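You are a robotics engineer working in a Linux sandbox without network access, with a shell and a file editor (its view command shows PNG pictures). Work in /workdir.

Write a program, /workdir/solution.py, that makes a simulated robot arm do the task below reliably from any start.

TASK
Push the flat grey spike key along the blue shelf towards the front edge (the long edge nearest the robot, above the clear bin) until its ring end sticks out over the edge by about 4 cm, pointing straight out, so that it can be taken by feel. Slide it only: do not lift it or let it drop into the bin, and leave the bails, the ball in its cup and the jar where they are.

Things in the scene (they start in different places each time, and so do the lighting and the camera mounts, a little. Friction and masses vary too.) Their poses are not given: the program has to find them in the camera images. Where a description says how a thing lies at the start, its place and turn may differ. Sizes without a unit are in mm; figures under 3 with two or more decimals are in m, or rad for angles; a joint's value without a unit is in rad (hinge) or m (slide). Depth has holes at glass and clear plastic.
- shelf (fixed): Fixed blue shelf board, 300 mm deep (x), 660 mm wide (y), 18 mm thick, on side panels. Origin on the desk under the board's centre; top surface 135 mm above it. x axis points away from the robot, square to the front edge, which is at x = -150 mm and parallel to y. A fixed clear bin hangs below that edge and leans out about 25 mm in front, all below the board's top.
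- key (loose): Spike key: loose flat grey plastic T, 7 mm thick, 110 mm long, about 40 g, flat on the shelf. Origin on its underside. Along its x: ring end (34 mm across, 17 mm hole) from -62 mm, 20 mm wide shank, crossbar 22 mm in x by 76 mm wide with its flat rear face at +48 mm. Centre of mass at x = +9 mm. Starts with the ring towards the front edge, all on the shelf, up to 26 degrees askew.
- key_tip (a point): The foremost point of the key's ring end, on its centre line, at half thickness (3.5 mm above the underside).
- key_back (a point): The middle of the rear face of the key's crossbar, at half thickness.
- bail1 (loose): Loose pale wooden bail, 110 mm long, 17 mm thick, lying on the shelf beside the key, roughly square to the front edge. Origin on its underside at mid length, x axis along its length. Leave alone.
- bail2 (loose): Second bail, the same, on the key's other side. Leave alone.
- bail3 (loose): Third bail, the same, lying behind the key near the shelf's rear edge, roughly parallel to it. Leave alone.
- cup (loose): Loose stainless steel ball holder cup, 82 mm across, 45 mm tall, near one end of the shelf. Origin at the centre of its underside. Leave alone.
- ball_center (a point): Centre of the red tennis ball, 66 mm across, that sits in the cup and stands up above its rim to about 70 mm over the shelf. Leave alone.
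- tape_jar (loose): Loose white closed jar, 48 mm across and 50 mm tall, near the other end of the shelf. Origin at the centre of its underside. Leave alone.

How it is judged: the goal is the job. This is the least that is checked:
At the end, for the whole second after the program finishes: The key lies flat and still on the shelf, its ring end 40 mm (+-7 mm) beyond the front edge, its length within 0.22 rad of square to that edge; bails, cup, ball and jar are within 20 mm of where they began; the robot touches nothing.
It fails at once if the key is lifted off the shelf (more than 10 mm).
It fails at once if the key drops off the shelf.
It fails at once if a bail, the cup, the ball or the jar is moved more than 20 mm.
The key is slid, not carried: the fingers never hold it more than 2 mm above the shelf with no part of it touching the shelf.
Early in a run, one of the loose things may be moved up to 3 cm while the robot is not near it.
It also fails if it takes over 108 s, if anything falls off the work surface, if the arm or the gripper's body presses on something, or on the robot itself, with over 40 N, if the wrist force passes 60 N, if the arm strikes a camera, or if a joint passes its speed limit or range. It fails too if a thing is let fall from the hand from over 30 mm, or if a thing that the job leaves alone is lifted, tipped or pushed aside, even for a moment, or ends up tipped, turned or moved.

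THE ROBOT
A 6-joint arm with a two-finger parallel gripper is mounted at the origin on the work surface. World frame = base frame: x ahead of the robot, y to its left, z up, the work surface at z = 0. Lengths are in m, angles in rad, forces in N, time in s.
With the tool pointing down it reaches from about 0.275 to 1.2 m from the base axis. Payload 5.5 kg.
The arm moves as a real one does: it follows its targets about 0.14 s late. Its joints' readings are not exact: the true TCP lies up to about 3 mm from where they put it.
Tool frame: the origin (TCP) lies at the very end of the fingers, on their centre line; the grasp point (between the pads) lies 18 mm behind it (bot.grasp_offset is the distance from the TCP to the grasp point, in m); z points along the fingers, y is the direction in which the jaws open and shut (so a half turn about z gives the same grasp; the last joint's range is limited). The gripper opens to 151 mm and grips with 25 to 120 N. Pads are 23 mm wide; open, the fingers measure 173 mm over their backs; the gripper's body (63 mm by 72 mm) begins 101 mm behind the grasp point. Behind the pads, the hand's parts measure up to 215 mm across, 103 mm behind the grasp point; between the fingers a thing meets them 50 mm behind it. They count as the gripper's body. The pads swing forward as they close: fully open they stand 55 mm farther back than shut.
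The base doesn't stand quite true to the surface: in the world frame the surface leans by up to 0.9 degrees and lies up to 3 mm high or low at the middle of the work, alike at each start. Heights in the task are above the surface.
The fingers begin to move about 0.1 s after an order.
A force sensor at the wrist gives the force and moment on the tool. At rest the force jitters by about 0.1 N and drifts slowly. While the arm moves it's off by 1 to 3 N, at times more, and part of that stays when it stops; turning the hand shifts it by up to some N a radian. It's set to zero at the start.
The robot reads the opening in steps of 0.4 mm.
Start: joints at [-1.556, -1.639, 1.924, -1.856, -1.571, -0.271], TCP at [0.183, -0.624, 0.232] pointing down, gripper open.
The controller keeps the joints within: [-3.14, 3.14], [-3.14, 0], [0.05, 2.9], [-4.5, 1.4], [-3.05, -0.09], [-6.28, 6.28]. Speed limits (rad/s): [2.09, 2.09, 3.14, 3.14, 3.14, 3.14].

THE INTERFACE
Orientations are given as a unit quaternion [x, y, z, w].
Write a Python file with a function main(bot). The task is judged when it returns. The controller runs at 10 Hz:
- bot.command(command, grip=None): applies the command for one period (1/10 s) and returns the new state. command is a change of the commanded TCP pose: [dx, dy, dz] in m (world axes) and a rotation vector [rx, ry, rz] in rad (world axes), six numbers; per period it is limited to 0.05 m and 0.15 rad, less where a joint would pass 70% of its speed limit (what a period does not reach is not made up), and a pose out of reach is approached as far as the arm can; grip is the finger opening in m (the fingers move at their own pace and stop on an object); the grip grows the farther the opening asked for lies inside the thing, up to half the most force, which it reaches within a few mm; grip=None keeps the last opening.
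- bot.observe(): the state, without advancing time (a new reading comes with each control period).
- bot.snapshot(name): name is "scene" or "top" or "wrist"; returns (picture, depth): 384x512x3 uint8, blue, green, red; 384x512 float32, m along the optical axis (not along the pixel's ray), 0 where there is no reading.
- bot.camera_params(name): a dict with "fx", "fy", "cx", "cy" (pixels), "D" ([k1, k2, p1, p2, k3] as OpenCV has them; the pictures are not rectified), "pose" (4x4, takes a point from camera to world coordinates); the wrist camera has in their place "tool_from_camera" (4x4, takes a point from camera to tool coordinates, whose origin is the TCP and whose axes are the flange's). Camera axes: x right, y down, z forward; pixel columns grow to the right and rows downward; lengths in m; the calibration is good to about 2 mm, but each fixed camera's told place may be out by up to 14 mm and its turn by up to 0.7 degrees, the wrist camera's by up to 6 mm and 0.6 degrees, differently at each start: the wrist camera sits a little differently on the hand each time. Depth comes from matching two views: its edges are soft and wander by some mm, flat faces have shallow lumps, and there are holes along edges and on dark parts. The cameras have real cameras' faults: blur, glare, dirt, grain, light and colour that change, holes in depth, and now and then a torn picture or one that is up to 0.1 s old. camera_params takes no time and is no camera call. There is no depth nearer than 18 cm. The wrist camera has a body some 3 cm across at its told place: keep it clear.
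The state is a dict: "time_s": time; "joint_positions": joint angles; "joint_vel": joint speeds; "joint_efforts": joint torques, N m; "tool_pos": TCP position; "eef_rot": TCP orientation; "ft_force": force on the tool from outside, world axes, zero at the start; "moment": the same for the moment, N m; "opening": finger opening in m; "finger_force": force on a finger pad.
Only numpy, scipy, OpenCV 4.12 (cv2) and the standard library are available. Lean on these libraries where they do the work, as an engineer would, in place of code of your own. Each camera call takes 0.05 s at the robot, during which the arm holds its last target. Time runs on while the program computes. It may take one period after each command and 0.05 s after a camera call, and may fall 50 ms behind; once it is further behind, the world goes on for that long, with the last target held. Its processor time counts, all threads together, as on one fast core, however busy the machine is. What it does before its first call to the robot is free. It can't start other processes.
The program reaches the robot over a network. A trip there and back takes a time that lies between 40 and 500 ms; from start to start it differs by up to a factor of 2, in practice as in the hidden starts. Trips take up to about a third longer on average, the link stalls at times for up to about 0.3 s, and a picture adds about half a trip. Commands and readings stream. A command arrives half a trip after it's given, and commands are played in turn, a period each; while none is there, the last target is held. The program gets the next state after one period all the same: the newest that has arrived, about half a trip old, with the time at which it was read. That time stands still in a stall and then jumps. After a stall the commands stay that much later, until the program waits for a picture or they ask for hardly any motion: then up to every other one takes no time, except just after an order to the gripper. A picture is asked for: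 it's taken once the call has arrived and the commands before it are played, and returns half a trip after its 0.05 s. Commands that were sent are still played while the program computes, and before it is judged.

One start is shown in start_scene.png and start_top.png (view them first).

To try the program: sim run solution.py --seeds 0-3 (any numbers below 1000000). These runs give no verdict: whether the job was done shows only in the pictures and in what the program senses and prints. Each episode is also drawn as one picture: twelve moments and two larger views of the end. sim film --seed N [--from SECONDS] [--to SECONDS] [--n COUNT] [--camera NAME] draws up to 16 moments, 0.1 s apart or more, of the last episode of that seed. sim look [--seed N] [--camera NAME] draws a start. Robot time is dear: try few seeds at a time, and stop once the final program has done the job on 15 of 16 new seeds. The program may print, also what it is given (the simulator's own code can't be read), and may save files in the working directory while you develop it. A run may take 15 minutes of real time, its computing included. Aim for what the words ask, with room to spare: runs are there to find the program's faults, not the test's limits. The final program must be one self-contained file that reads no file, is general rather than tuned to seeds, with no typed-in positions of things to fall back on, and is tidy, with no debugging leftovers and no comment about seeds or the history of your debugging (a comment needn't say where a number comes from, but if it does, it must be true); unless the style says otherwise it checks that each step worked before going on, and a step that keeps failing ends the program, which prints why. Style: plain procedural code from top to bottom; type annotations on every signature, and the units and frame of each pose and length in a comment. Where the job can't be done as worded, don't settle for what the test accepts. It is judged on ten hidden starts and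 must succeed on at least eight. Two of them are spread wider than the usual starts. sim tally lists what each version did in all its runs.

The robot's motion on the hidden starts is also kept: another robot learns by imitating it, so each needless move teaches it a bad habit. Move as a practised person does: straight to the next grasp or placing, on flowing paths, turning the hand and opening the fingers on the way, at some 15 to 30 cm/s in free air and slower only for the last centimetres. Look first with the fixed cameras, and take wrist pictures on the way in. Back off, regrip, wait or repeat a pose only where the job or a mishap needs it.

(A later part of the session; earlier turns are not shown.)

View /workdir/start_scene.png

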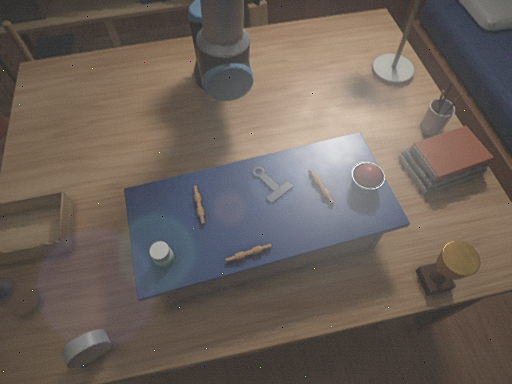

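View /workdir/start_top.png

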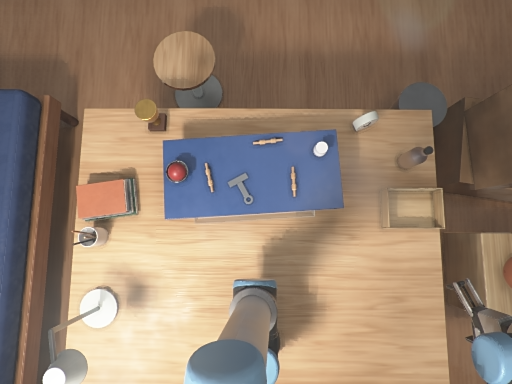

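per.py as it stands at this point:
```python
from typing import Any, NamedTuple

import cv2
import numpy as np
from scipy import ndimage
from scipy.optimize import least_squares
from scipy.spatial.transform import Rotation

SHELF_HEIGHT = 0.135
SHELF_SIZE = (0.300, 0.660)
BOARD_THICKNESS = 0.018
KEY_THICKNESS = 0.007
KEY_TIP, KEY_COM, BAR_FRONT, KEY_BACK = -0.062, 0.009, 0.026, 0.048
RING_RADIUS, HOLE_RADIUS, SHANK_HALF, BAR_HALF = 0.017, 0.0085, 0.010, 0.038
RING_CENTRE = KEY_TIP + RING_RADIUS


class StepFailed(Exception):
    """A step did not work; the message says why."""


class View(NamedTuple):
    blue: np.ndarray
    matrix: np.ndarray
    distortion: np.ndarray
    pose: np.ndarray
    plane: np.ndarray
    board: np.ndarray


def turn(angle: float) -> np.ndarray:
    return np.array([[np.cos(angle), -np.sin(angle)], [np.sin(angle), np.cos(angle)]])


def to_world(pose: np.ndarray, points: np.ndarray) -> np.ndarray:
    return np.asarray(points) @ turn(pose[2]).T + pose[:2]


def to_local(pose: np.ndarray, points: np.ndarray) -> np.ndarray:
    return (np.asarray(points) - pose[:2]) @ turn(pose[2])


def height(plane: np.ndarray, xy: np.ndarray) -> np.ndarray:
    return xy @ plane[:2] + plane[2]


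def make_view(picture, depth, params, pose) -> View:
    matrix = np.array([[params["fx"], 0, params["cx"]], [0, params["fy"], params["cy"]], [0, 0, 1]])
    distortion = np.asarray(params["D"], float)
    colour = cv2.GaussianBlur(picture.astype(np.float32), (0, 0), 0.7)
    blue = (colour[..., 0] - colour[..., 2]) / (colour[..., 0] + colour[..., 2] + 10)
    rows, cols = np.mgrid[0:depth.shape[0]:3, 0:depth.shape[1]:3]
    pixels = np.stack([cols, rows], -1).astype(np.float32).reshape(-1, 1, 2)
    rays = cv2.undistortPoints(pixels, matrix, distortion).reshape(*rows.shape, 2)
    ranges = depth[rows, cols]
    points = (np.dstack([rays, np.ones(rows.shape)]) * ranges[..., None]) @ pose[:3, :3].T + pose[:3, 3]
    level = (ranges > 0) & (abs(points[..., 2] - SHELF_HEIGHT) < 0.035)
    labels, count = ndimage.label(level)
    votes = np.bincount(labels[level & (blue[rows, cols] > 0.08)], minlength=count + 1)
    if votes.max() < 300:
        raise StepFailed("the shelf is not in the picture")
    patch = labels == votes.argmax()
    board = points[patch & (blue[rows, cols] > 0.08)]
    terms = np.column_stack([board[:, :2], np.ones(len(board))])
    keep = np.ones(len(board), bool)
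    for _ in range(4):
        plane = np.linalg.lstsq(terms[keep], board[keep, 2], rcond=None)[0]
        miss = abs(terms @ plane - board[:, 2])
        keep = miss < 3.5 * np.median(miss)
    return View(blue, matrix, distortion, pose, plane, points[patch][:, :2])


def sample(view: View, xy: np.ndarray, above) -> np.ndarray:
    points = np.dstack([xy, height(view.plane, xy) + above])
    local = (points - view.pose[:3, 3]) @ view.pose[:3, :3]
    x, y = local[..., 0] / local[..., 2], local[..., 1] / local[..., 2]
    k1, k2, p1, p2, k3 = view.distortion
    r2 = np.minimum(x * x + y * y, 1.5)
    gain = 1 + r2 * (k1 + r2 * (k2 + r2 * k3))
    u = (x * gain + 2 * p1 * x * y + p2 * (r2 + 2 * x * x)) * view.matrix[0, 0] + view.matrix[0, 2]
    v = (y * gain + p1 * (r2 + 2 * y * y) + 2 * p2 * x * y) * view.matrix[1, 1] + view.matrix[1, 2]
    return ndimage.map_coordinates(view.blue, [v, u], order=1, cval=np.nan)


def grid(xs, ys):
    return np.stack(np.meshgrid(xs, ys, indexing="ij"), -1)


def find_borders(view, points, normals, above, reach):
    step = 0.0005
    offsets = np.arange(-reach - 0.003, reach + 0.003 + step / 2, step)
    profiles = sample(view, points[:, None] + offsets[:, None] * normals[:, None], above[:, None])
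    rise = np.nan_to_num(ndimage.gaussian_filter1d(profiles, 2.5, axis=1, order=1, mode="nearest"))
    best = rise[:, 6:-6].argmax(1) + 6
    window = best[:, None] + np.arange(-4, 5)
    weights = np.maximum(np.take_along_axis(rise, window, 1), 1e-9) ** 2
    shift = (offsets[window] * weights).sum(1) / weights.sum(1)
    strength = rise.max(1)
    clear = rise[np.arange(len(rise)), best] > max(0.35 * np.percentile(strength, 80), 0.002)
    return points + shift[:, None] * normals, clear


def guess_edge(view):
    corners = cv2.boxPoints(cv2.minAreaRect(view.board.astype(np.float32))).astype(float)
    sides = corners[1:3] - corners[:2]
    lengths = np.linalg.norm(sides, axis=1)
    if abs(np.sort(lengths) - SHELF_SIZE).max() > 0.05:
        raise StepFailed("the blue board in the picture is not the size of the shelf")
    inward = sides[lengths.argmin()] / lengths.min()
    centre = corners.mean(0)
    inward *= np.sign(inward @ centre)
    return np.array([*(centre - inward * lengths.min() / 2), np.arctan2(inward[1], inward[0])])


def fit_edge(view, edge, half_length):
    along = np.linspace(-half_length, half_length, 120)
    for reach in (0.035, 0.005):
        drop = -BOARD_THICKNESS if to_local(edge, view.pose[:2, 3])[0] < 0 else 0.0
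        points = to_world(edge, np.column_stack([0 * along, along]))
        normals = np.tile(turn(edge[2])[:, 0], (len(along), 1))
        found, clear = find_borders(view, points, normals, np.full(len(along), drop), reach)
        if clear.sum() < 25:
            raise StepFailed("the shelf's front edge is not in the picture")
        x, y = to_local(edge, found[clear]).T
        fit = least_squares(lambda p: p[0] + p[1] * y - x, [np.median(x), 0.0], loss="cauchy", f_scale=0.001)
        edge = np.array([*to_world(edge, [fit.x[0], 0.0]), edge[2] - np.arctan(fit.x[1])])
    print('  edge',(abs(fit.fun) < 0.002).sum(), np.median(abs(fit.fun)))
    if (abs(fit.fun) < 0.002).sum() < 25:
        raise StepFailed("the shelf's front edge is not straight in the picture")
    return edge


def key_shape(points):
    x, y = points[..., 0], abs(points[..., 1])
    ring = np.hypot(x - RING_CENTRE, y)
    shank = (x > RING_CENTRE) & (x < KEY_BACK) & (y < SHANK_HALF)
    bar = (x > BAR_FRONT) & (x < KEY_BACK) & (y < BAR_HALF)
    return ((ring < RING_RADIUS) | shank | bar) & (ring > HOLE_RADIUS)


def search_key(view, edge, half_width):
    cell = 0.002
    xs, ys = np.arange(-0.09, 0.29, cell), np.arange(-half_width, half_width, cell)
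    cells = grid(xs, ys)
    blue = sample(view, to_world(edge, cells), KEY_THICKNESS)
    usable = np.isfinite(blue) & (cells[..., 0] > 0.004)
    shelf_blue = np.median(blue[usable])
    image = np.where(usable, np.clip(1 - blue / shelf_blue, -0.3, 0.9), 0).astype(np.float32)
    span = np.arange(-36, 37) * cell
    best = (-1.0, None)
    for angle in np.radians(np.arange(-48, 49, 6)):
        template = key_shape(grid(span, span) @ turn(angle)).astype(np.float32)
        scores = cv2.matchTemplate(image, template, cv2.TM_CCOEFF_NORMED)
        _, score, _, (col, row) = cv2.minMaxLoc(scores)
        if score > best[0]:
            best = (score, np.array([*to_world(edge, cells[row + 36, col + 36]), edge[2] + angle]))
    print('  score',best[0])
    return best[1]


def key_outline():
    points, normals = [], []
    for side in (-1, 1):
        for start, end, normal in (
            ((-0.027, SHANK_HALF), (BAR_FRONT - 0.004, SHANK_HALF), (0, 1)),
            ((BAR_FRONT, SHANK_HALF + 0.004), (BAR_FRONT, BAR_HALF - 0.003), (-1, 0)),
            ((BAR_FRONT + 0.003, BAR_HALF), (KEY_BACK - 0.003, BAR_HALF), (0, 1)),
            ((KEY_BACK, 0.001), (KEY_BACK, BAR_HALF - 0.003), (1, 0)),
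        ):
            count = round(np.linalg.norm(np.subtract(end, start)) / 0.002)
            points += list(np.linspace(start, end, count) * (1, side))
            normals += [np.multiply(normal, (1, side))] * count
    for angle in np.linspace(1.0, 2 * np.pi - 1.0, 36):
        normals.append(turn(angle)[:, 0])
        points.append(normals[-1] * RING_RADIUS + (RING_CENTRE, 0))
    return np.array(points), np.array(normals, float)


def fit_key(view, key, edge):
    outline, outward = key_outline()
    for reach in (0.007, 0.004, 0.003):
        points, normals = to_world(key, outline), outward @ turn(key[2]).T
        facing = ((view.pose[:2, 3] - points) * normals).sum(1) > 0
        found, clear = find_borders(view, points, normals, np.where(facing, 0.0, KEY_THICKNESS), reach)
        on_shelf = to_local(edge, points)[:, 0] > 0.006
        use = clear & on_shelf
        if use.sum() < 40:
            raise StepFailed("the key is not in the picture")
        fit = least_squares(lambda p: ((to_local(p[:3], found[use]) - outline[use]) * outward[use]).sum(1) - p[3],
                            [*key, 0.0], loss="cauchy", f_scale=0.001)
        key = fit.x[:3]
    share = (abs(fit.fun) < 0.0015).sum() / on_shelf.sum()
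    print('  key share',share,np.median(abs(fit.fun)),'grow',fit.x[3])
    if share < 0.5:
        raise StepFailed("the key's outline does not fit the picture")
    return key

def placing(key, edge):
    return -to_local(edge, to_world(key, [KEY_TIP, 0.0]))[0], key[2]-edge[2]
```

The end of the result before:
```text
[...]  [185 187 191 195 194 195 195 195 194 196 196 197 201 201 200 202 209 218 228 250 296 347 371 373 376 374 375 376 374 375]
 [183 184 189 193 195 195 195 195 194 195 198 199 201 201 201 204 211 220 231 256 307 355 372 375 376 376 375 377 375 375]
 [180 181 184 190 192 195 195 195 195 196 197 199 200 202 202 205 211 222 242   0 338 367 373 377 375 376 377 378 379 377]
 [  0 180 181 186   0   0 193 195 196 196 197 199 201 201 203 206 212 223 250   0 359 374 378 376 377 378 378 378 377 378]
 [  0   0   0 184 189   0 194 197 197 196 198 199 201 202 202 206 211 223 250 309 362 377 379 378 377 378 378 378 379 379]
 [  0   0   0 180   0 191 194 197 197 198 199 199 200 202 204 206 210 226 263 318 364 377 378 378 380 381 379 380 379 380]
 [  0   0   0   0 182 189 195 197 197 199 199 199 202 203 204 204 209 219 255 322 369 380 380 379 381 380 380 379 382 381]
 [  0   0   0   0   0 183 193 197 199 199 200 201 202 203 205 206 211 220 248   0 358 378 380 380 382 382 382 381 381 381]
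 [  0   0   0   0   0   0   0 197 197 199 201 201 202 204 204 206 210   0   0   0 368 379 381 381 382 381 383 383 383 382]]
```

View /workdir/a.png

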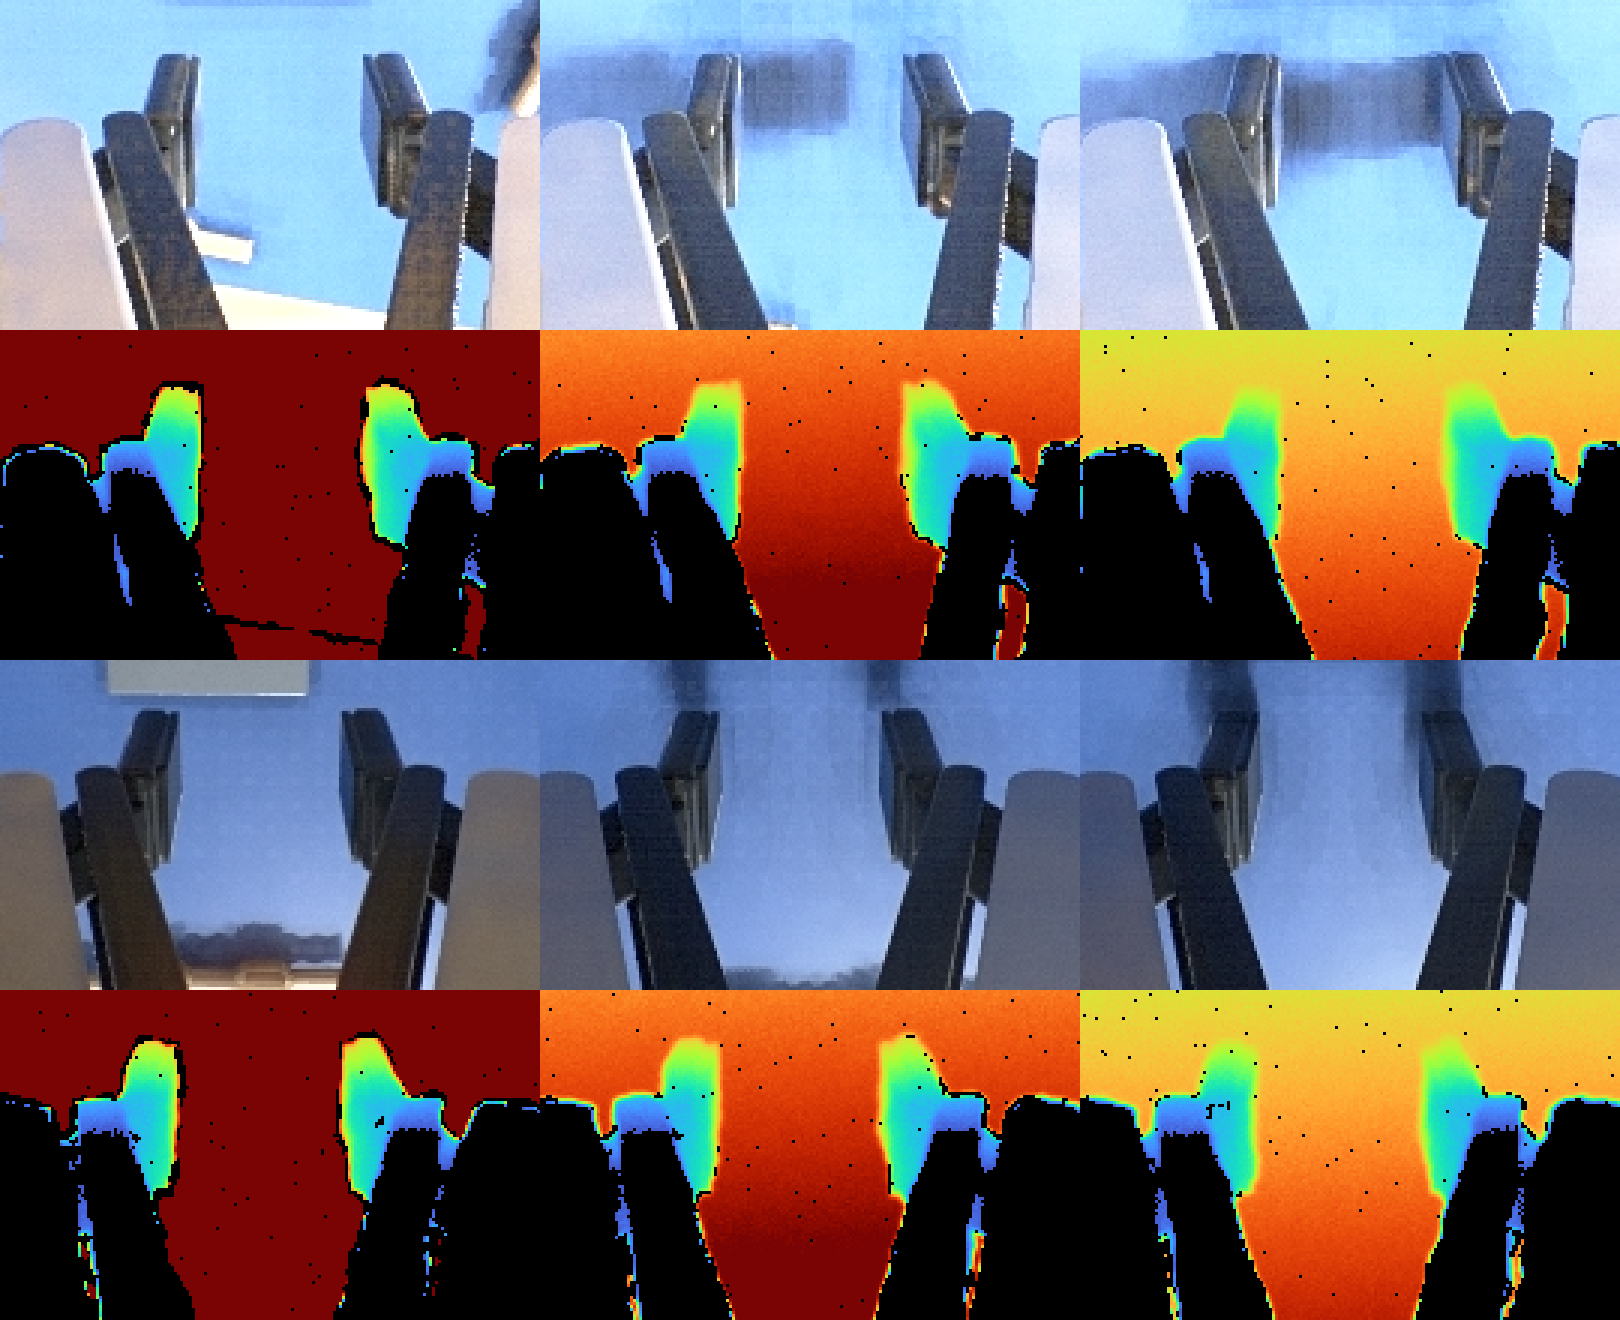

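```bash
cd /workdir; cat > w3.py <<'E'
import pickle,sys,cv2,numpy as np
rows=[]
for f in sys.argv[1:]:
    log,pics=pickle.load(open(f,'rb'))
    p=[p for p in pics if p[0]=='wrist'][0]
    im,d=p[1]; c=p[2]; T=c['tool_from_camera']
    K=np.array([[c['fx'],0,c['cx']],[0,c['fy'],c['cy']],[0,0,1]])
    v,u=np.nonzero((d>0)&(d<.27)); r=cv2.undistortPoints(np.stack([u,v],1).astype('f4')[:,None],K,c['D'])[:,0]
    P=(np.c_[r,np.ones(len(r))]*d[v,u][:,None])@T[:3,:3].T+T[:3,3]; P*=1000
    out=[]
    for a,b,cc,lo,hi,ob in((0,2,1,-40,40,70),(1,2,0,-15,15,70),(1,0,2,-55,-5,40)):
        I=np.full((640,640,3),255,'u1')
        for k in range(-40,81,10): cv2.line(I,(0,(k+ob)*8),(640,(k+ob)*8),(200,200,200)); cv2.line(I,((k+40)*8,0),((k+40)*8,640),(200,200,200) if k else (0,0,0))
        for k in (-70,-60,-50): cv2.line(I,(0,(k+ob)*8),(640,(k+ob)*8),(200,200,200))
        cv2.line(I,(0,ob*8),(640,ob*8),(0,0,0))
        col=cv2.applyColorMap(np.clip((P[:,cc]-lo)/(hi-lo)*255,0,255).astype('u1')[:,None],cv2.COLORMAP_TURBO)[:,0]
        for q,k in zip(P,col):
            if abs(q[1])<40: cv2.circle(I,(int((q[a]+40)*8),int((q[b]+ob)*8)),1,k.tolist(),-1)
        out.append(I)
    rows.append(np.hstack(out))
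cv2.imwrite('a.png',np.vstack(rows))
E
python3 w3.py d/r*.pkl
```

View /workdir/a.png

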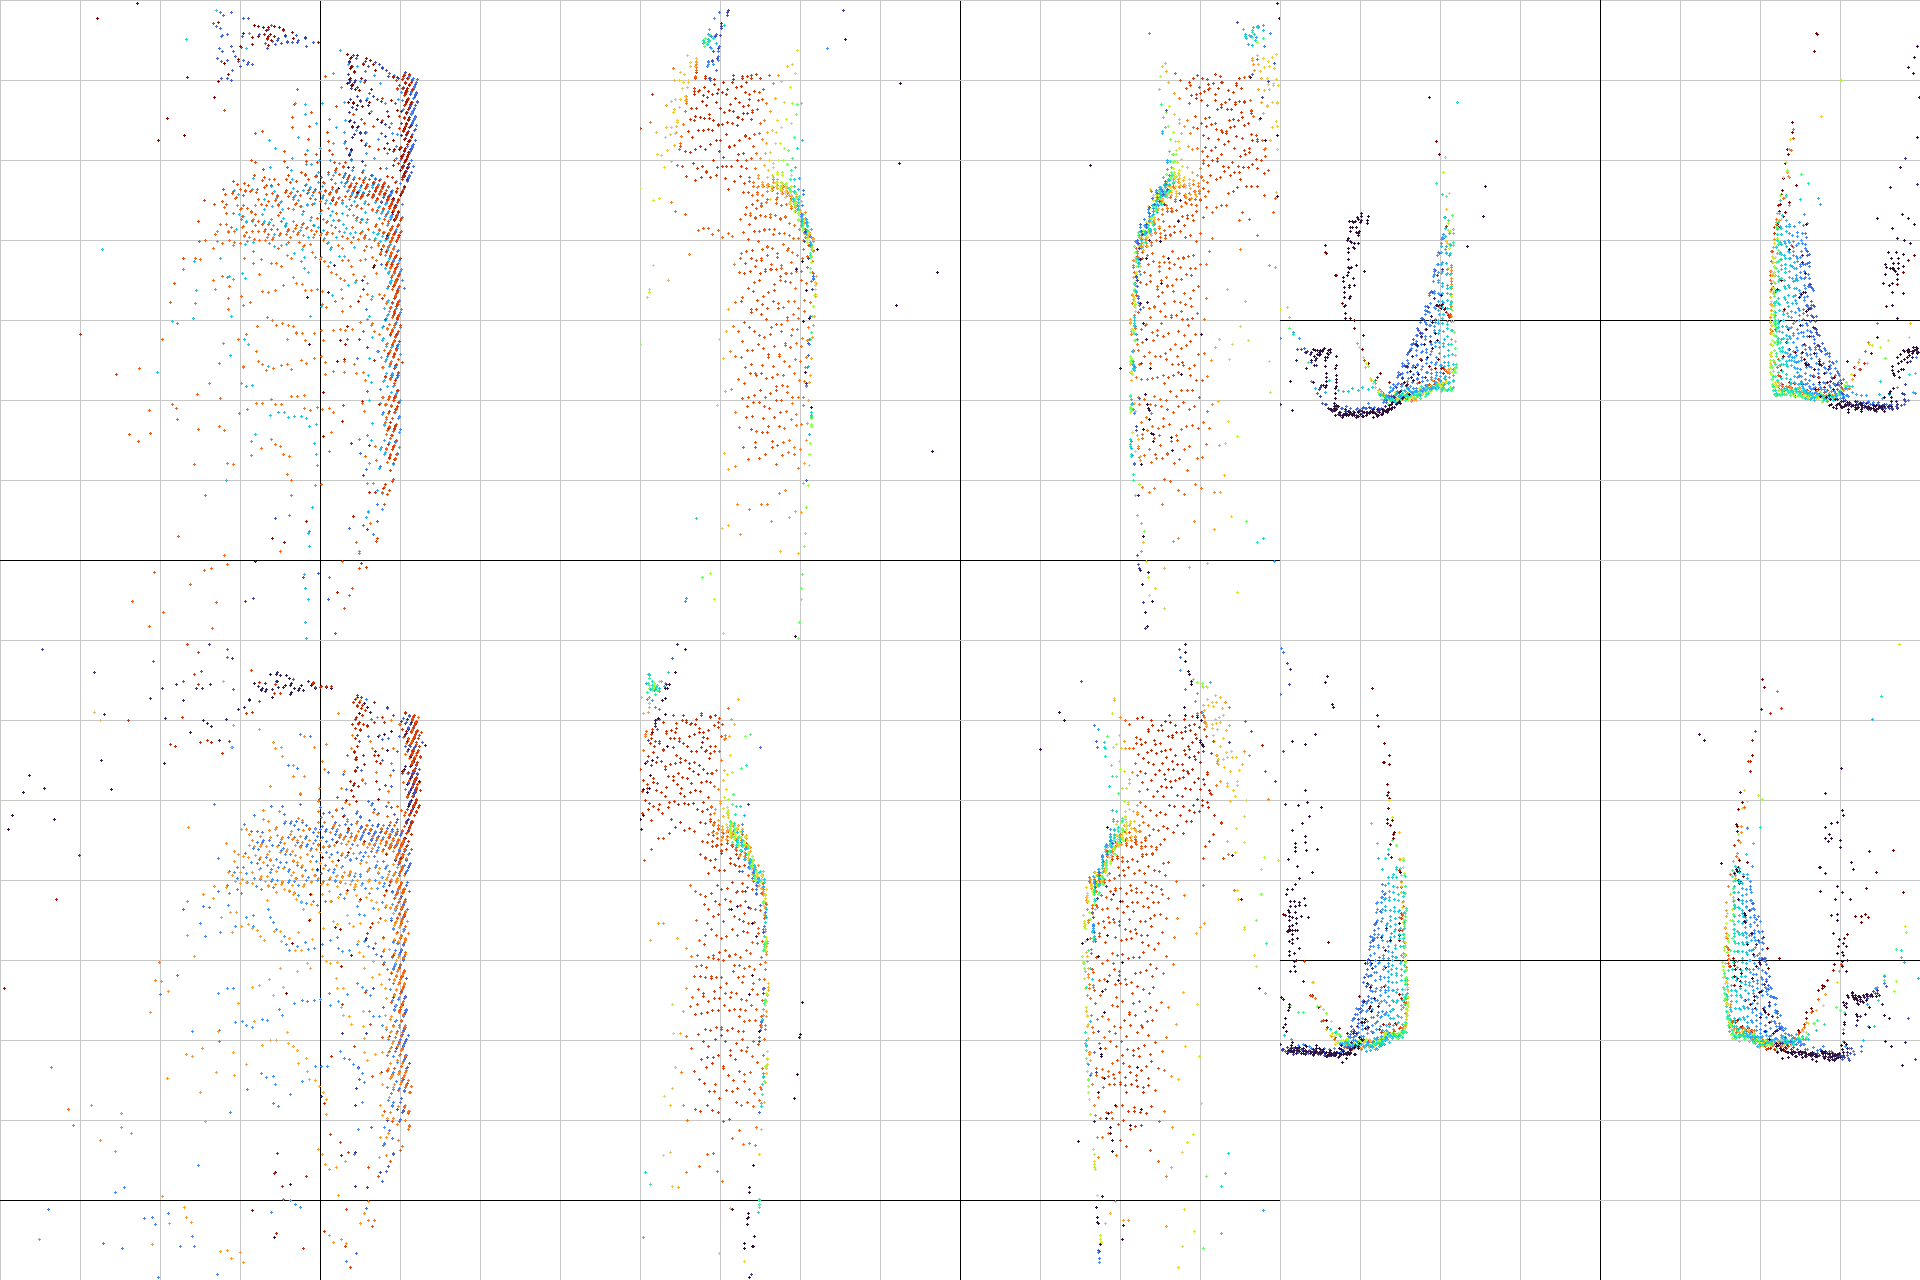

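```bash
cd /workdir; cat > solution.py <<'E'
"""Slide the spike key until its ring sticks out 40 mm over the shelf's front edge.

A fixed camera finds the key and the edge, and the wrist camera measures them again on the
way in. The two half-open fingers come down behind the crossbar and push it along a curve
that squares the key up. The hand then withdraws and checks the result.

Units are m, rad, s and N throughout. Poses:
  flat pose  [x, y, heading] in the world frame. The key's has the key's own origin and x axis
             (ring to crossbar). The edge's lies on the front edge, its x axis into the shelf.
  hand pose  [x, y, z, heading] of the TCP in the world frame, fingers down. The heading is
             that of the tool's -x axis, so the camera is over the key when the headings agree.
"""
from typing import Any, NamedTuple

import cv2
import numpy as np
from scipy import ndimage
from scipy.interpolate import BPoly
from scipy.optimize import least_squares
from scipy.spatial.transform import Rotation

# Shelf (m): top above the work surface, depth and width, board thickness.
SHELF_HEIGHT = 0.135
SHELF_SIZE = (0.300, 0.660)
BOARD_THICKNESS = 0.018

# Key (m, key frame): stations along x, then half widths and thickness.
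KEY_TIP, RING_CENTRE, KEY_COM, BAR_FRONT, KEY_BACK = -0.062, -0.045, 0.009, 0.026, 0.048
RING_RADIUS, HOLE_RADIUS, SHANK_HALF, BAR_HALF = 0.017, 0.0085, 0.010, 0.038
KEY_THICKNESS = 0.007

# Hand (m, tool frame) at the pushing opening.
OPENING = 0.040
PAD_FRONT = 0.0105       # x of the pads' faces that push
PAD_SHOULDER = -0.045    # z of the pads' upper ends as the depth picture shows them
TIP_SETBACK = 0.0025     # fingertips behind the TCP

# Goal: overhang (m, square to the edge) and the errors accepted (m, rad).
OVERHANG = 0.040
OVERHANG_TOLERANCE = 0.004
SKEW_TOLERANCE = 0.10

# Motion.
LOOK_HEIGHT = 0.120      # m, TCP above the shelf for the picture on the way in
LEAVE_HEIGHT = 0.080     # m, TCP above the shelf after a push
RUN_UP = 0.008           # m, pads behind the crossbar when they come down
TIP_CLEARANCE = 0.0023   # m, fingertips above the shelf during a push
FREE_SPEED, NEAR_SPEED, PUSH_SPEED = 0.28, 0.17, 0.07  # m/s
TURN_SPEED = 0.9         # rad/s
PERIOD = 0.1             # s
BRUSH_FORCE, JAM_FORCE = 1.5, 25.0  # N on a pad, N at the wrist
TRIES = 3


class StepFailed(Exception):
    """A step did not work; the message says why."""


class View(NamedTuple):
    """One picture of the shelf."""
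    blue: np.ndarray        # per pixel (B - R) / (B + R): high on the board, low on all else
    matrix: np.ndarray      # camera matrix, pixels
    distortion: np.ndarray  # OpenCV's five coefficients
    pose: np.ndarray        # 4x4, camera to world, m
    plane: np.ndarray       # the board's top: z = a x + b y + c, world, m
    board: np.ndarray       # points [x, y] on the board, world, m


def turn(angle: float) -> np.ndarray:
    """The 2x2 rotation by an angle (rad)."""
    return np.array([[np.cos(angle), -np.sin(angle)], [np.sin(angle), np.cos(angle)]])


def to_world(pose: np.ndarray, points: np.ndarray | list[float]) -> np.ndarray:
    """Points [x, y] (m) from the frame of a flat pose to the world frame."""
    return np.asarray(points) @ turn(pose[2]).T + pose[:2]


def to_local(pose: np.ndarray, points: np.ndarray) -> np.ndarray:
    """Points [x, y] (m) from the world frame to the frame of a flat pose."""
    return (points - pose[:2]) @ turn(pose[2])


def height(plane: np.ndarray, xy: np.ndarray) -> np.ndarray:
    """World z (m) of a plane at world points [x, y] (m)."""
    return xy @ plane[:2] + plane[2]


def grid(xs: np.ndarray, ys: np.ndarray) -> np.ndarray:
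    """All pairs [x, y], with x down the rows."""
    return np.stack(np.meshgrid(xs, ys, indexing="ij"), -1)


def placing(key: np.ndarray, edge: np.ndarray) -> tuple[float, float]:
    """The ring's overhang (m) and the key's skew (rad), from the two flat poses."""
    return RING_RADIUS - to_local(edge, to_world(key, [RING_CENTRE, 0.0]))[0], key[2] - edge[2]


def camera_matrix(params: dict[str, Any]) -> np.ndarray:
    """The 3x3 camera matrix (pixels)."""
    return np.array([[params["fx"], 0, params["cx"]], [0, params["fy"], params["cy"]], [0, 0, 1]])


def unproject(depth: np.ndarray, rows: np.ndarray, cols: np.ndarray, params: dict[str, Any],
              pose: np.ndarray) -> np.ndarray:
    """Points (m) seen at the given pixels, in the frame that the 4x4 camera pose maps to."""
    pixels = np.stack([cols, rows], -1).astype(np.float32).reshape(-1, 1, 2)
    rays = cv2.undistortPoints(pixels, camera_matrix(params), np.asarray(params["D"]))
    points = cv2.convertPointsToHomogeneous(rays).reshape(*rows.shape, 3) * depth[rows, cols, None]
    return points @ pose[:3, :3].T + pose[:3, 3]


def make_view(picture: np.ndarray, depth: np.ndarray, params: dict[str, Any], pose: np.ndarray) -> View:
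    """Find the board's top in a picture; pose is 4x4, camera to world (m)."""
    colour = cv2.GaussianBlur(picture.astype(np.float32), (0, 0), 0.7)
    blue = (colour[..., 0] - colour[..., 2]) / (colour[..., 0] + colour[..., 2] + 10)
    rows, cols = np.mgrid[0:depth.shape[0]:3, 0:depth.shape[1]:3]
    points = unproject(depth, rows, cols, params, pose)
    level = (depth[rows, cols] > 0) & (abs(points[..., 2] - SHELF_HEIGHT) < 0.035)
    bare = level & (blue[rows, cols] > 0.06)
    patches, _ = ndimage.label(level)
    votes = np.bincount(patches[bare], minlength=1)
    if votes.max() < 300:
        raise StepFailed("the shelf is not in the picture")
    board = patches == votes.argmax()
    top = points[board & bare]
    terms = np.column_stack([top[:, :2], np.ones(len(top))])
    keep = np.ones(len(top), bool)
    for _ in range(4):
        plane = np.linalg.lstsq(terms[keep], top[keep, 2], rcond=None)[0]
        miss = abs(terms @ plane - top[:, 2])
        keep = miss < 3.5 * np.median(miss)
    return View(blue, camera_matrix(params), np.asarray(params["D"]), pose, plane, points[board][:, :2])


def sample(view: View, xy: np.ndarray, above: np.ndarray | float) -> np.ndarray:
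    """Blueness at a 2-D array of world points (m), `above` m over the board; NaN out of view."""
    points = np.dstack([xy, height(view.plane, xy) + above])
    local = (points - view.pose[:3, 3]) @ view.pose[:3, :3]
    pixels, _ = cv2.projectPoints(local.reshape(-1, 3), np.zeros(3), np.zeros(3), view.matrix, view.distortion)
    blue = ndimage.map_coordinates(view.blue, pixels[:, 0, ::-1].T, order=1, cval=np.nan).reshape(xy.shape[:2])
    # Far off the optical axis the lens model folds back into the picture.
    return np.where(np.hypot(local[..., 0], local[..., 1]) < 1.2 * local[..., 2], blue, np.nan)


def find_borders(view: View, points: np.ndarray, normals: np.ndarray, above: np.ndarray,
                 reach: float) -> tuple[np.ndarray, np.ndarray]:
    """Move world points (m) up to `reach` m along their normals to where the blue sets in.

    Returns the moved points and which of them found a clear border."""
    step, margin = 0.0005, 6
    count = round(reach / step) + margin
    offsets = np.arange(-count, count + 1) * step
    profiles = sample(view, points[:, None] + offsets[:, None] * normals[:, None], above[:, None])
    rise = np.nan_to_num(ndimage.gaussian_filter1d(profiles, 2.5, axis=1, order=1, mode="nearest"))
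    window = rise[:, margin:-margin].argmax(1)[:, None] + margin + np.arange(-4, 5)
    peaks = np.take_along_axis(rise, window, 1)
    shift = np.average(offsets[window], axis=1, weights=np.maximum(peaks, 1e-9) ** 2)
    clear = peaks[:, 4] > max(0.35 * np.percentile(peaks[:, 4], 80), 0.002)
    return points + shift[:, None] * normals, clear


def guess_edge(view: View) -> np.ndarray:
    """Rough flat pose of the middle of the front edge, from a view of the whole shelf."""
    corners = cv2.boxPoints(cv2.minAreaRect(view.board.astype(np.float32))).astype(float)
    sides = np.diff(corners[:3], axis=0)
    lengths = np.linalg.norm(sides, axis=1)
    if abs(np.sort(lengths) - SHELF_SIZE).max() > 0.06:
        raise StepFailed("the blue board in the picture is not the size of the shelf")
    centre, across = corners.mean(0), sides[lengths.argmin()]
    across *= np.sign(across @ centre)
    return np.array([*(centre - across / 2), np.arctan2(across[1], across[0])])


def fit_edge(view: View, edge: np.ndarray, half_length: float) -> np.ndarray:
    """Refine the edge's flat pose over `half_length` m to either side of it."""
    stations = np.linspace([0, -half_length], [0, half_length], 120)
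    for reach in (0.035, 0.005):
        # A camera in front of the edge sees the blue end at the bottom of the board's face.
        drop = -BOARD_THICKNESS if to_local(edge, view.pose[:2, 3])[0] < 0 else 0.0
        normals = np.tile(turn(edge[2])[:, 0], (len(stations), 1))
        found, clear = find_borders(view, to_world(edge, stations), normals, np.full(len(stations), drop), reach)
        if clear.sum() < 25:
            raise StepFailed("the shelf's front edge is not in the picture")
        x, y = to_local(edge, found[clear]).T
        fit = least_squares(lambda p: p[0] + p[1] * y - x, [np.median(x), 0.0], loss="cauchy", f_scale=0.001)
        edge = np.array([*to_world(edge, [fit.x[0], 0.0]), edge[2] - np.arctan(fit.x[1])])
    if (abs(fit.fun) < 0.002).sum() < max(25, 0.6 * clear.sum()):
        raise StepFailed("the shelf's front edge is not straight in the picture")
    return edge


def key_shape(points: np.ndarray) -> np.ndarray:
    """Which points [x, y] (m, key frame) lie on the key."""
    x, y = points[..., 0], abs(points[..., 1])
    ring = np.hypot(x - RING_CENTRE, y)
    shank = (x > RING_CENTRE) & (x < KEY_BACK) & (y < SHANK_HALF)
    bar = (x > BAR_FRONT) & (x < KEY_BACK) & (y < BAR_HALF)
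    return ((ring < RING_RADIUS) | shank | bar) & (ring > HOLE_RADIUS)


def key_outline() -> tuple[np.ndarray, np.ndarray]:
    """Points (m, key frame) on the key's outline, clear of its corners, and their outward normals."""
    points, normals = [], []
    for start, end, normal in (
        ((RING_CENTRE + RING_RADIUS, SHANK_HALF), (BAR_FRONT - 0.004, SHANK_HALF), (0, 1)),
        ((BAR_FRONT, SHANK_HALF + 0.004), (BAR_FRONT, BAR_HALF - 0.003), (-1, 0)),
        ((BAR_FRONT + 0.003, BAR_HALF), (KEY_BACK - 0.003, BAR_HALF), (0, 1)),
        ((KEY_BACK, 0.001), (KEY_BACK, BAR_HALF - 0.003), (1, 0)),
    ):
        count = round(np.linalg.norm(np.subtract(end, start)) / 0.002)
        points.extend(np.linspace(start, end, count))
        normals.extend([normal] * count)
    for angle in np.linspace(1.0, np.pi, 18, endpoint=False):
        normals.append(turn(angle)[:, 0])
        points.append(normals[-1] * RING_RADIUS + (RING_CENTRE, 0))
    return np.vstack([points, np.multiply(points, (1, -1))]), np.vstack([normals, np.multiply(normals, (1, -1))])


def search_key(view: View, edge: np.ndarray, half_width: float) -> np.ndarray:
    """Rough flat pose of the key, searched `half_width` m to either side of the edge's origin."""
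    cell, radius = 0.002, 36  # m, cells
    cells = grid(np.arange(-0.09, 0.29, cell), np.arange(-half_width, half_width, cell))
    blue = sample(view, to_world(edge, cells), KEY_THICKNESS)
    usable = np.isfinite(blue) & (cells[..., 0] > 0.004)
    greyness = np.where(usable, np.clip(1 - blue / np.median(blue[usable]), -0.3, 0.9), 0).astype(np.float32)
    span = np.arange(-radius, radius + 1) * cell
    matches = []
    for skew in np.radians(np.arange(-48, 49, 6)):
        template = key_shape(grid(span, span) @ turn(skew)).astype(np.float32)
        scores = cv2.matchTemplate(greyness, template - template.mean(), cv2.TM_CCORR)
        _, score, _, (col, row) = cv2.minMaxLoc(scores)
        matches.append((score, *to_world(edge, cells[row + radius, col + radius]), edge[2] + skew))
    return np.array(max(matches)[1:])


def fit_key(view: View, key: np.ndarray, edge: np.ndarray) -> np.ndarray:
    """Refine the key's flat pose on the part of its outline that lies over the board."""
    outline, outward = key_outline()
    for reach in (0.007, 0.004, 0.003):
        points, normals = to_world(key, outline), outward @ turn(key[2]).T
        # A side that faces the camera meets the blue at its foot, the others at their top.
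        facing = ((view.pose[:2, 3] - points) * normals).sum(1) > 0
        found, clear = find_borders(view, points, normals, np.where(facing, 0.0, KEY_THICKNESS), reach)
        on_board = to_local(edge, points)[:, 0] > 0.006
        use = clear & on_board
        if use.sum() < 40:
            raise StepFailed("the key is not in the picture")
        # The fourth unknown is how much blur widens the key (m).
        fit = least_squares(lambda p: ((to_local(p, found[use]) - outline[use]) * outward[use]).sum(1) - p[3],
                            [*key, 0.0], loss="cauchy", f_scale=0.001)
        key = fit.x[:3]
    if (abs(fit.fun) < 0.0015).sum() < 0.6 * on_board.sum():
        raise StepFailed("the key's outline does not fit the picture")
    return key


def wrist_mount(depth: np.ndarray, params: dict[str, Any]) -> np.ndarray:
    """The 4x4 camera-to-tool pose (m), shifted so that the pads appear where they are."""
    mount = np.array(params["tool_from_camera"], float)
    rows, cols = np.nonzero((depth > 0) & (depth < 0.25))
    if len(rows) < 200:
        raise StepFailed("the fingers are not in the wrist picture")
    x, y, z = unproject(depth, rows, cols, params, mount).T
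    pads = (abs(y) < 0.04) & (abs(x) < 0.025) & (z > -0.038) & (z < -0.018)
    if min((pads & (y > 0)).sum(), (pads & (y < 0)).sum()) < 30:
        raise StepFailed("the pads are not in the wrist picture")
    middle = (np.percentile(y[pads & (y > 0)], 15) + np.percentile(y[pads & (y < 0)], 85)) / 2
    inset = abs(y - middle) - OPENING / 2
    front = np.percentile(x[pads], 70)
    shoulders = (inset > 0.002) & (inset < 0.006) & (x < front - 0.003) & (x > front - 0.014) & (abs(z + 0.045) < 0.01)
    if shoulders.sum() < 20:
        raise StepFailed("the pads' upper ends are not in the wrist picture")
    mount[:3, 3] += (PAD_FRONT - front, -middle, PAD_SHOULDER - np.median(z[shoulders]))
    return mount


def survey(bot: Any) -> tuple[np.ndarray, np.ndarray, np.ndarray]:
    """Flat poses of the key and of the edge before it, and the board's plane, from a fixed camera."""
    for name in ("top", "scene") * TRIES:
        params = bot.camera_params(name)
        try:
            view = make_view(*bot.snapshot(name), params, params["pose"])
            edge = fit_edge(view, guess_edge(view), 0.3)
            key = fit_key(view, search_key(view, edge, 0.3), edge)
        except StepFailed as failure:
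            reason = failure
            continue
        edge[:2] = to_world(edge, [0.0, to_local(edge, key[:2])[1]])
        return key, edge, view.plane
    raise StepFailed(f"fixed cameras: {reason}")


def inspect(bot: Any, edge: np.ndarray) -> tuple[np.ndarray, np.ndarray, np.ndarray]:
    """The same from the wrist camera, given the edge's rough flat pose."""
    params = bot.camera_params("wrist")
    for _ in range(2):  # the arm trails its targets
        bot.command(np.zeros(6))
    for _ in range(TRIES + 1):
        picture, depth = bot.snapshot("wrist")
        state = bot.observe()
        tool = np.eye(4)  # tool to world, m
        tool[:3, :3], tool[:3, 3] = Rotation.from_quat(state["eef_rot"]).as_matrix(), state["tool_pos"]
        try:
            view = make_view(picture, depth, params, tool @ wrist_mount(depth, params))
            seen_edge = fit_edge(view, edge, 0.15)
            return fit_key(view, search_key(view, seen_edge, 0.15), seen_edge), seen_edge, view.plane
        except StepFailed as failure:
            reason = failure
    raise StepFailed(f"wrist camera: {reason}")


def curve(*controls: np.ndarray) -> np.ndarray:
    """Hand poses along the Bezier curve with the given hand poses as control points."""
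    return BPoly(np.array(controls)[:, None], [0, 1])(np.linspace(0, 1, 60))


def pace(path: np.ndarray, speed: float, ramp: float) -> np.ndarray:
    """One hand pose a period along a path, at up to `speed` m/s, easing in and out for `ramp` s."""
    moves = np.diff(path, axis=0)
    cost = np.maximum(np.linalg.norm(moves[:, :3], axis=1) / speed, abs(moves[:, 3]) / TURN_SPEED)
    clock = np.append(0, np.cumsum(cost))  # s at full speed
    count = int(np.ceil((clock[-1] + ramp) / PERIOD))
    times = (np.arange(count) + 0.5) * PERIOD
    rates = np.sin(np.minimum(np.minimum(times, times[::-1]) / ramp, 1) * np.pi / 2) ** 2
    due = np.cumsum(rates) / rates.sum() * clock[-1]
    return np.column_stack([np.interp(due, clock, column) for column in path.T])


def send(bot: Any, hand: np.ndarray, target: np.ndarray) -> dict[str, Any]:
    """Command one period, from the commanded hand pose to the next; returns the state."""
    change = target - hand
    return bot.command([*change[:3], 0.0, 0.0, change[3]], OPENING)


def follow(bot: Any, path: np.ndarray, speed: float, ramp: float) -> np.ndarray:
    """Move along a path of hand poses in free air (m/s, s); returns the commanded hand pose."""
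    hand = path[0]
    for target in pace(path, speed, ramp):
        send(bot, hand, target)
        hand = target
    return hand


def approach(bot: Any, key: np.ndarray) -> np.ndarray:
    """Bring the hand over the key's crossbar, turned to match; returns the commanded hand pose."""
    state = bot.observe()
    backwards = Rotation.from_quat(state["eef_rot"]).apply([-1, 0, 0])
    hand = np.array([*state["tool_pos"], np.arctan2(backwards[1], backwards[0])])
    goal = np.array([*to_world(key, [BAR_FRONT, 0.0]), SHELF_HEIGHT + LOOK_HEIGHT, key[2]])
    return follow(bot, curve(hand, (hand + goal) / 2 + (0, 0, 0.04, 0), goal), FREE_SPEED, 0.8)


def push_path(key: np.ndarray, edge: np.ndarray, plane: np.ndarray) -> np.ndarray:
    """Hand poses from the run-up behind the key to the end of the push.

    The key's centre of mass always moves along the key's length. Such a turn needs no
    sideways friction at the pads, so the crossbar stays flat against both."""
    _, skew = placing(key, edge)
    centre = to_world(key, [KEY_COM, 0.0])
    advance = to_local(edge, centre)[0] - (KEY_COM - KEY_TIP - OVERHANG)  # m, square to the edge
    progress = np.linspace(0, 1, 60)
    skews = skew * (1 + np.cos(np.pi * np.minimum(progress / 0.85, 1))) / 2
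    axes = np.column_stack([np.cos(edge[2] + skews), np.sin(edge[2] + skews)])
    centres = centre - (np.cumsum(axes, axis=0) - axes[0]) * advance / np.cos(skews[1:]).sum()
    xy = centres + axes * (KEY_BACK - KEY_COM + PAD_FRONT)
    xy = np.vstack([xy[0] + axes[0] * RUN_UP, xy])
    z = height(plane, xy) + TIP_CLEARANCE - TIP_SETBACK
    return np.column_stack([xy, z, edge[2] + np.append(skew, skews)])


def lower(bot: Any, hand: np.ndarray, goal: np.ndarray) -> None:
    """Bring the fingers down from one hand pose to another, arriving from straight above."""
    follow(bot, curve(hand, goal + (0, 0, 0.6 * (hand[2] - goal[2]), 0), goal), NEAR_SPEED, 0.7)


def push(bot: Any, path: np.ndarray) -> np.ndarray:
    """Push along a path of hand poses, stopping if it jams; returns the commanded hand pose."""
    hand, lift = path[0], 0.0  # lift: m above the path
    rest = bot.observe()["ft_force"]
    for pose in pace(path, PUSH_SPEED, 0.6):
        target = pose + (0, 0, lift, 0)
        state = send(bot, hand, target)
        hand = target
        if state["finger_force"] > BRUSH_FORCE:  # the fingertips brush the board
            lift = min(lift + 0.0004, 0.003)
        if np.linalg.norm(state["ft_force"] - rest) > JAM_FORCE + 10:
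            print("The push met too much resistance and was broken off.")
            break
    return hand


def withdraw(bot: Any, hand: np.ndarray) -> np.ndarray:
    """Leave the crossbar backwards and upwards; returns the commanded hand pose."""
    back = np.array([*turn(hand[3])[:, 0], 0, 0]) * 0.012
    return follow(bot, curve(hand, hand + back, hand + back + (0, 0, LEAVE_HEIGHT, 0)), NEAR_SPEED, 0.5)


def place_key(bot: Any) -> None:
    """Do the job, or raise StepFailed."""
    key, edge, far_plane = survey(bot)
    hand = approach(bot, key)
    for pushes in range(TRIES + 1):
        key, edge, plane = inspect(bot, edge)
        overhang, skew = placing(key, edge)
        print(f"Pushes made: {pushes}. Overhang {overhang * 1000:.1f} mm, skew {skew:.3f} rad.")
        if abs(overhang - OVERHANG) < OVERHANG_TOLERANCE and abs(skew) < SKEW_TOLERANCE:
            return
        if overhang > OVERHANG - OVERHANG_TOLERANCE:
            raise StepFailed("the key is too far out for another push to correct it")
        if pushes == TRIES:
            raise StepFailed("the pushes did not bring the key to its place")
        # Either camera may be a little tilted: keep the height under the hand, share the slope.
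        slope = (plane[:2] + far_plane[:2]) / 2
        plane = np.append(slope, height(plane, hand[:2]) - slope @ hand[:2])
        path = push_path(key, edge, plane)
        lower(bot, hand, path[0])
        hand = withdraw(bot, push(bot, path))


def main(bot: Any) -> None:
    """Run the job and say how it ended."""
    try:
        place_key(bot)
        print("The key is in place.")
    except StepFailed as failure:
        print(f"Stopped: {failure}.")
E
cat > touch.py <<'E'

_lower=lower; _push=push
def _touch(bot,goal,tag):
    hand=goal.copy(); zs=[]
    for i in range(4): st=send(bot,hand,hand)
    for i in range(90):
        t=hand.copy(); t[2]=max(hand[2]-.0002,st['tool_pos'][2]-.0007) ; st=send(bot,hand,t); hand=t
        if st['finger_force']>0.3: break
    print(tag,'TOUCH clearance mm %.2f'%((goal[2]-st['tool_pos'][2])*1000),'z',st['tool_pos'],st['finger_force'])
    send(bot,hand,goal)
    for i in range(7): send(bot,goal,goal)
def lower(bot,hand,goal):
    g=goal+(0,0,.002,0); _lower(bot,hand,g); _touch(bot,g,'start(+2)'); send(bot,g,goal)
def push(bot,path):
    h=_push(bot,path); _touch(bot,h,'end'); return h
E
cat > off.py <<'E'
import pickle,sys,time,numpy as np
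from solution import *
np.set_printoptions(precision=4,suppress=True,linewidth=250)
class B:
    def __init__(s,p): s.p=p
    def command(s,*a): pass
    def snapshot(s,n): return s.p[1]
    def camera_params(s,n): return s.p[2]
    def observe(s): return s.p[3]
for f in sys.argv[1:]:
    log,pics=pickle.load(open(f,'rb')); t=time.process_time()
    k,e,pl=survey(B(pics[0])); print(f,k,np.array(placing(k,e)),pl,time.process_time()-t)
    for p in pics:
        if p[0]=='wrist':
            try:
                t=time.process_time(); k,e,pl=inspect(B(p),e); print('   ',k,np.array(placing(k,e)),pl[:2],round(height(pl,p[3]['tool_pos'][:2]),4),'mount',1000*(wrist_mount(p[1][1],p[2])-p[2]['tool_from_camera'])[:3,3],round(time.process_time()-t,2))
            except StepFailed as x: print('   ',x)
E
python3 off.py d/r*.pkl
```

```text
d/r2148989.pkl [0.5221 0.0558 0.0593] [-0.0579  0.2138] [-0.0024 -0.0013  0.1379] 0.13468089500000002
    [0.5145 0.0534 0.0464] [-0.0581  0.201 ] [ 0.002  -0.0178] 0.1358 mount [ 1.2053 -1.4704  1.2142] 0.1
    wrist camera: the shelf's front edge is not in the picture
    wrist camera: the shelf's front edge is not in the picture
d/r2148993.pkl [0.5847 0.1525 0.0536] [-0.0291 -0.0814] [0.0034 0.0056 0.1219] 0.3029276719999996
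    [0.5955 0.1342 0.0383] [-0.0302 -0.0836] [ 0.0038 -0.0121] 0.136 mount [0.4645 4.1751 0.3178] 0.1
    wrist camera: the shelf's front edge is not in the picture
    wrist camera: the shelf's front edge is not in the picture
```

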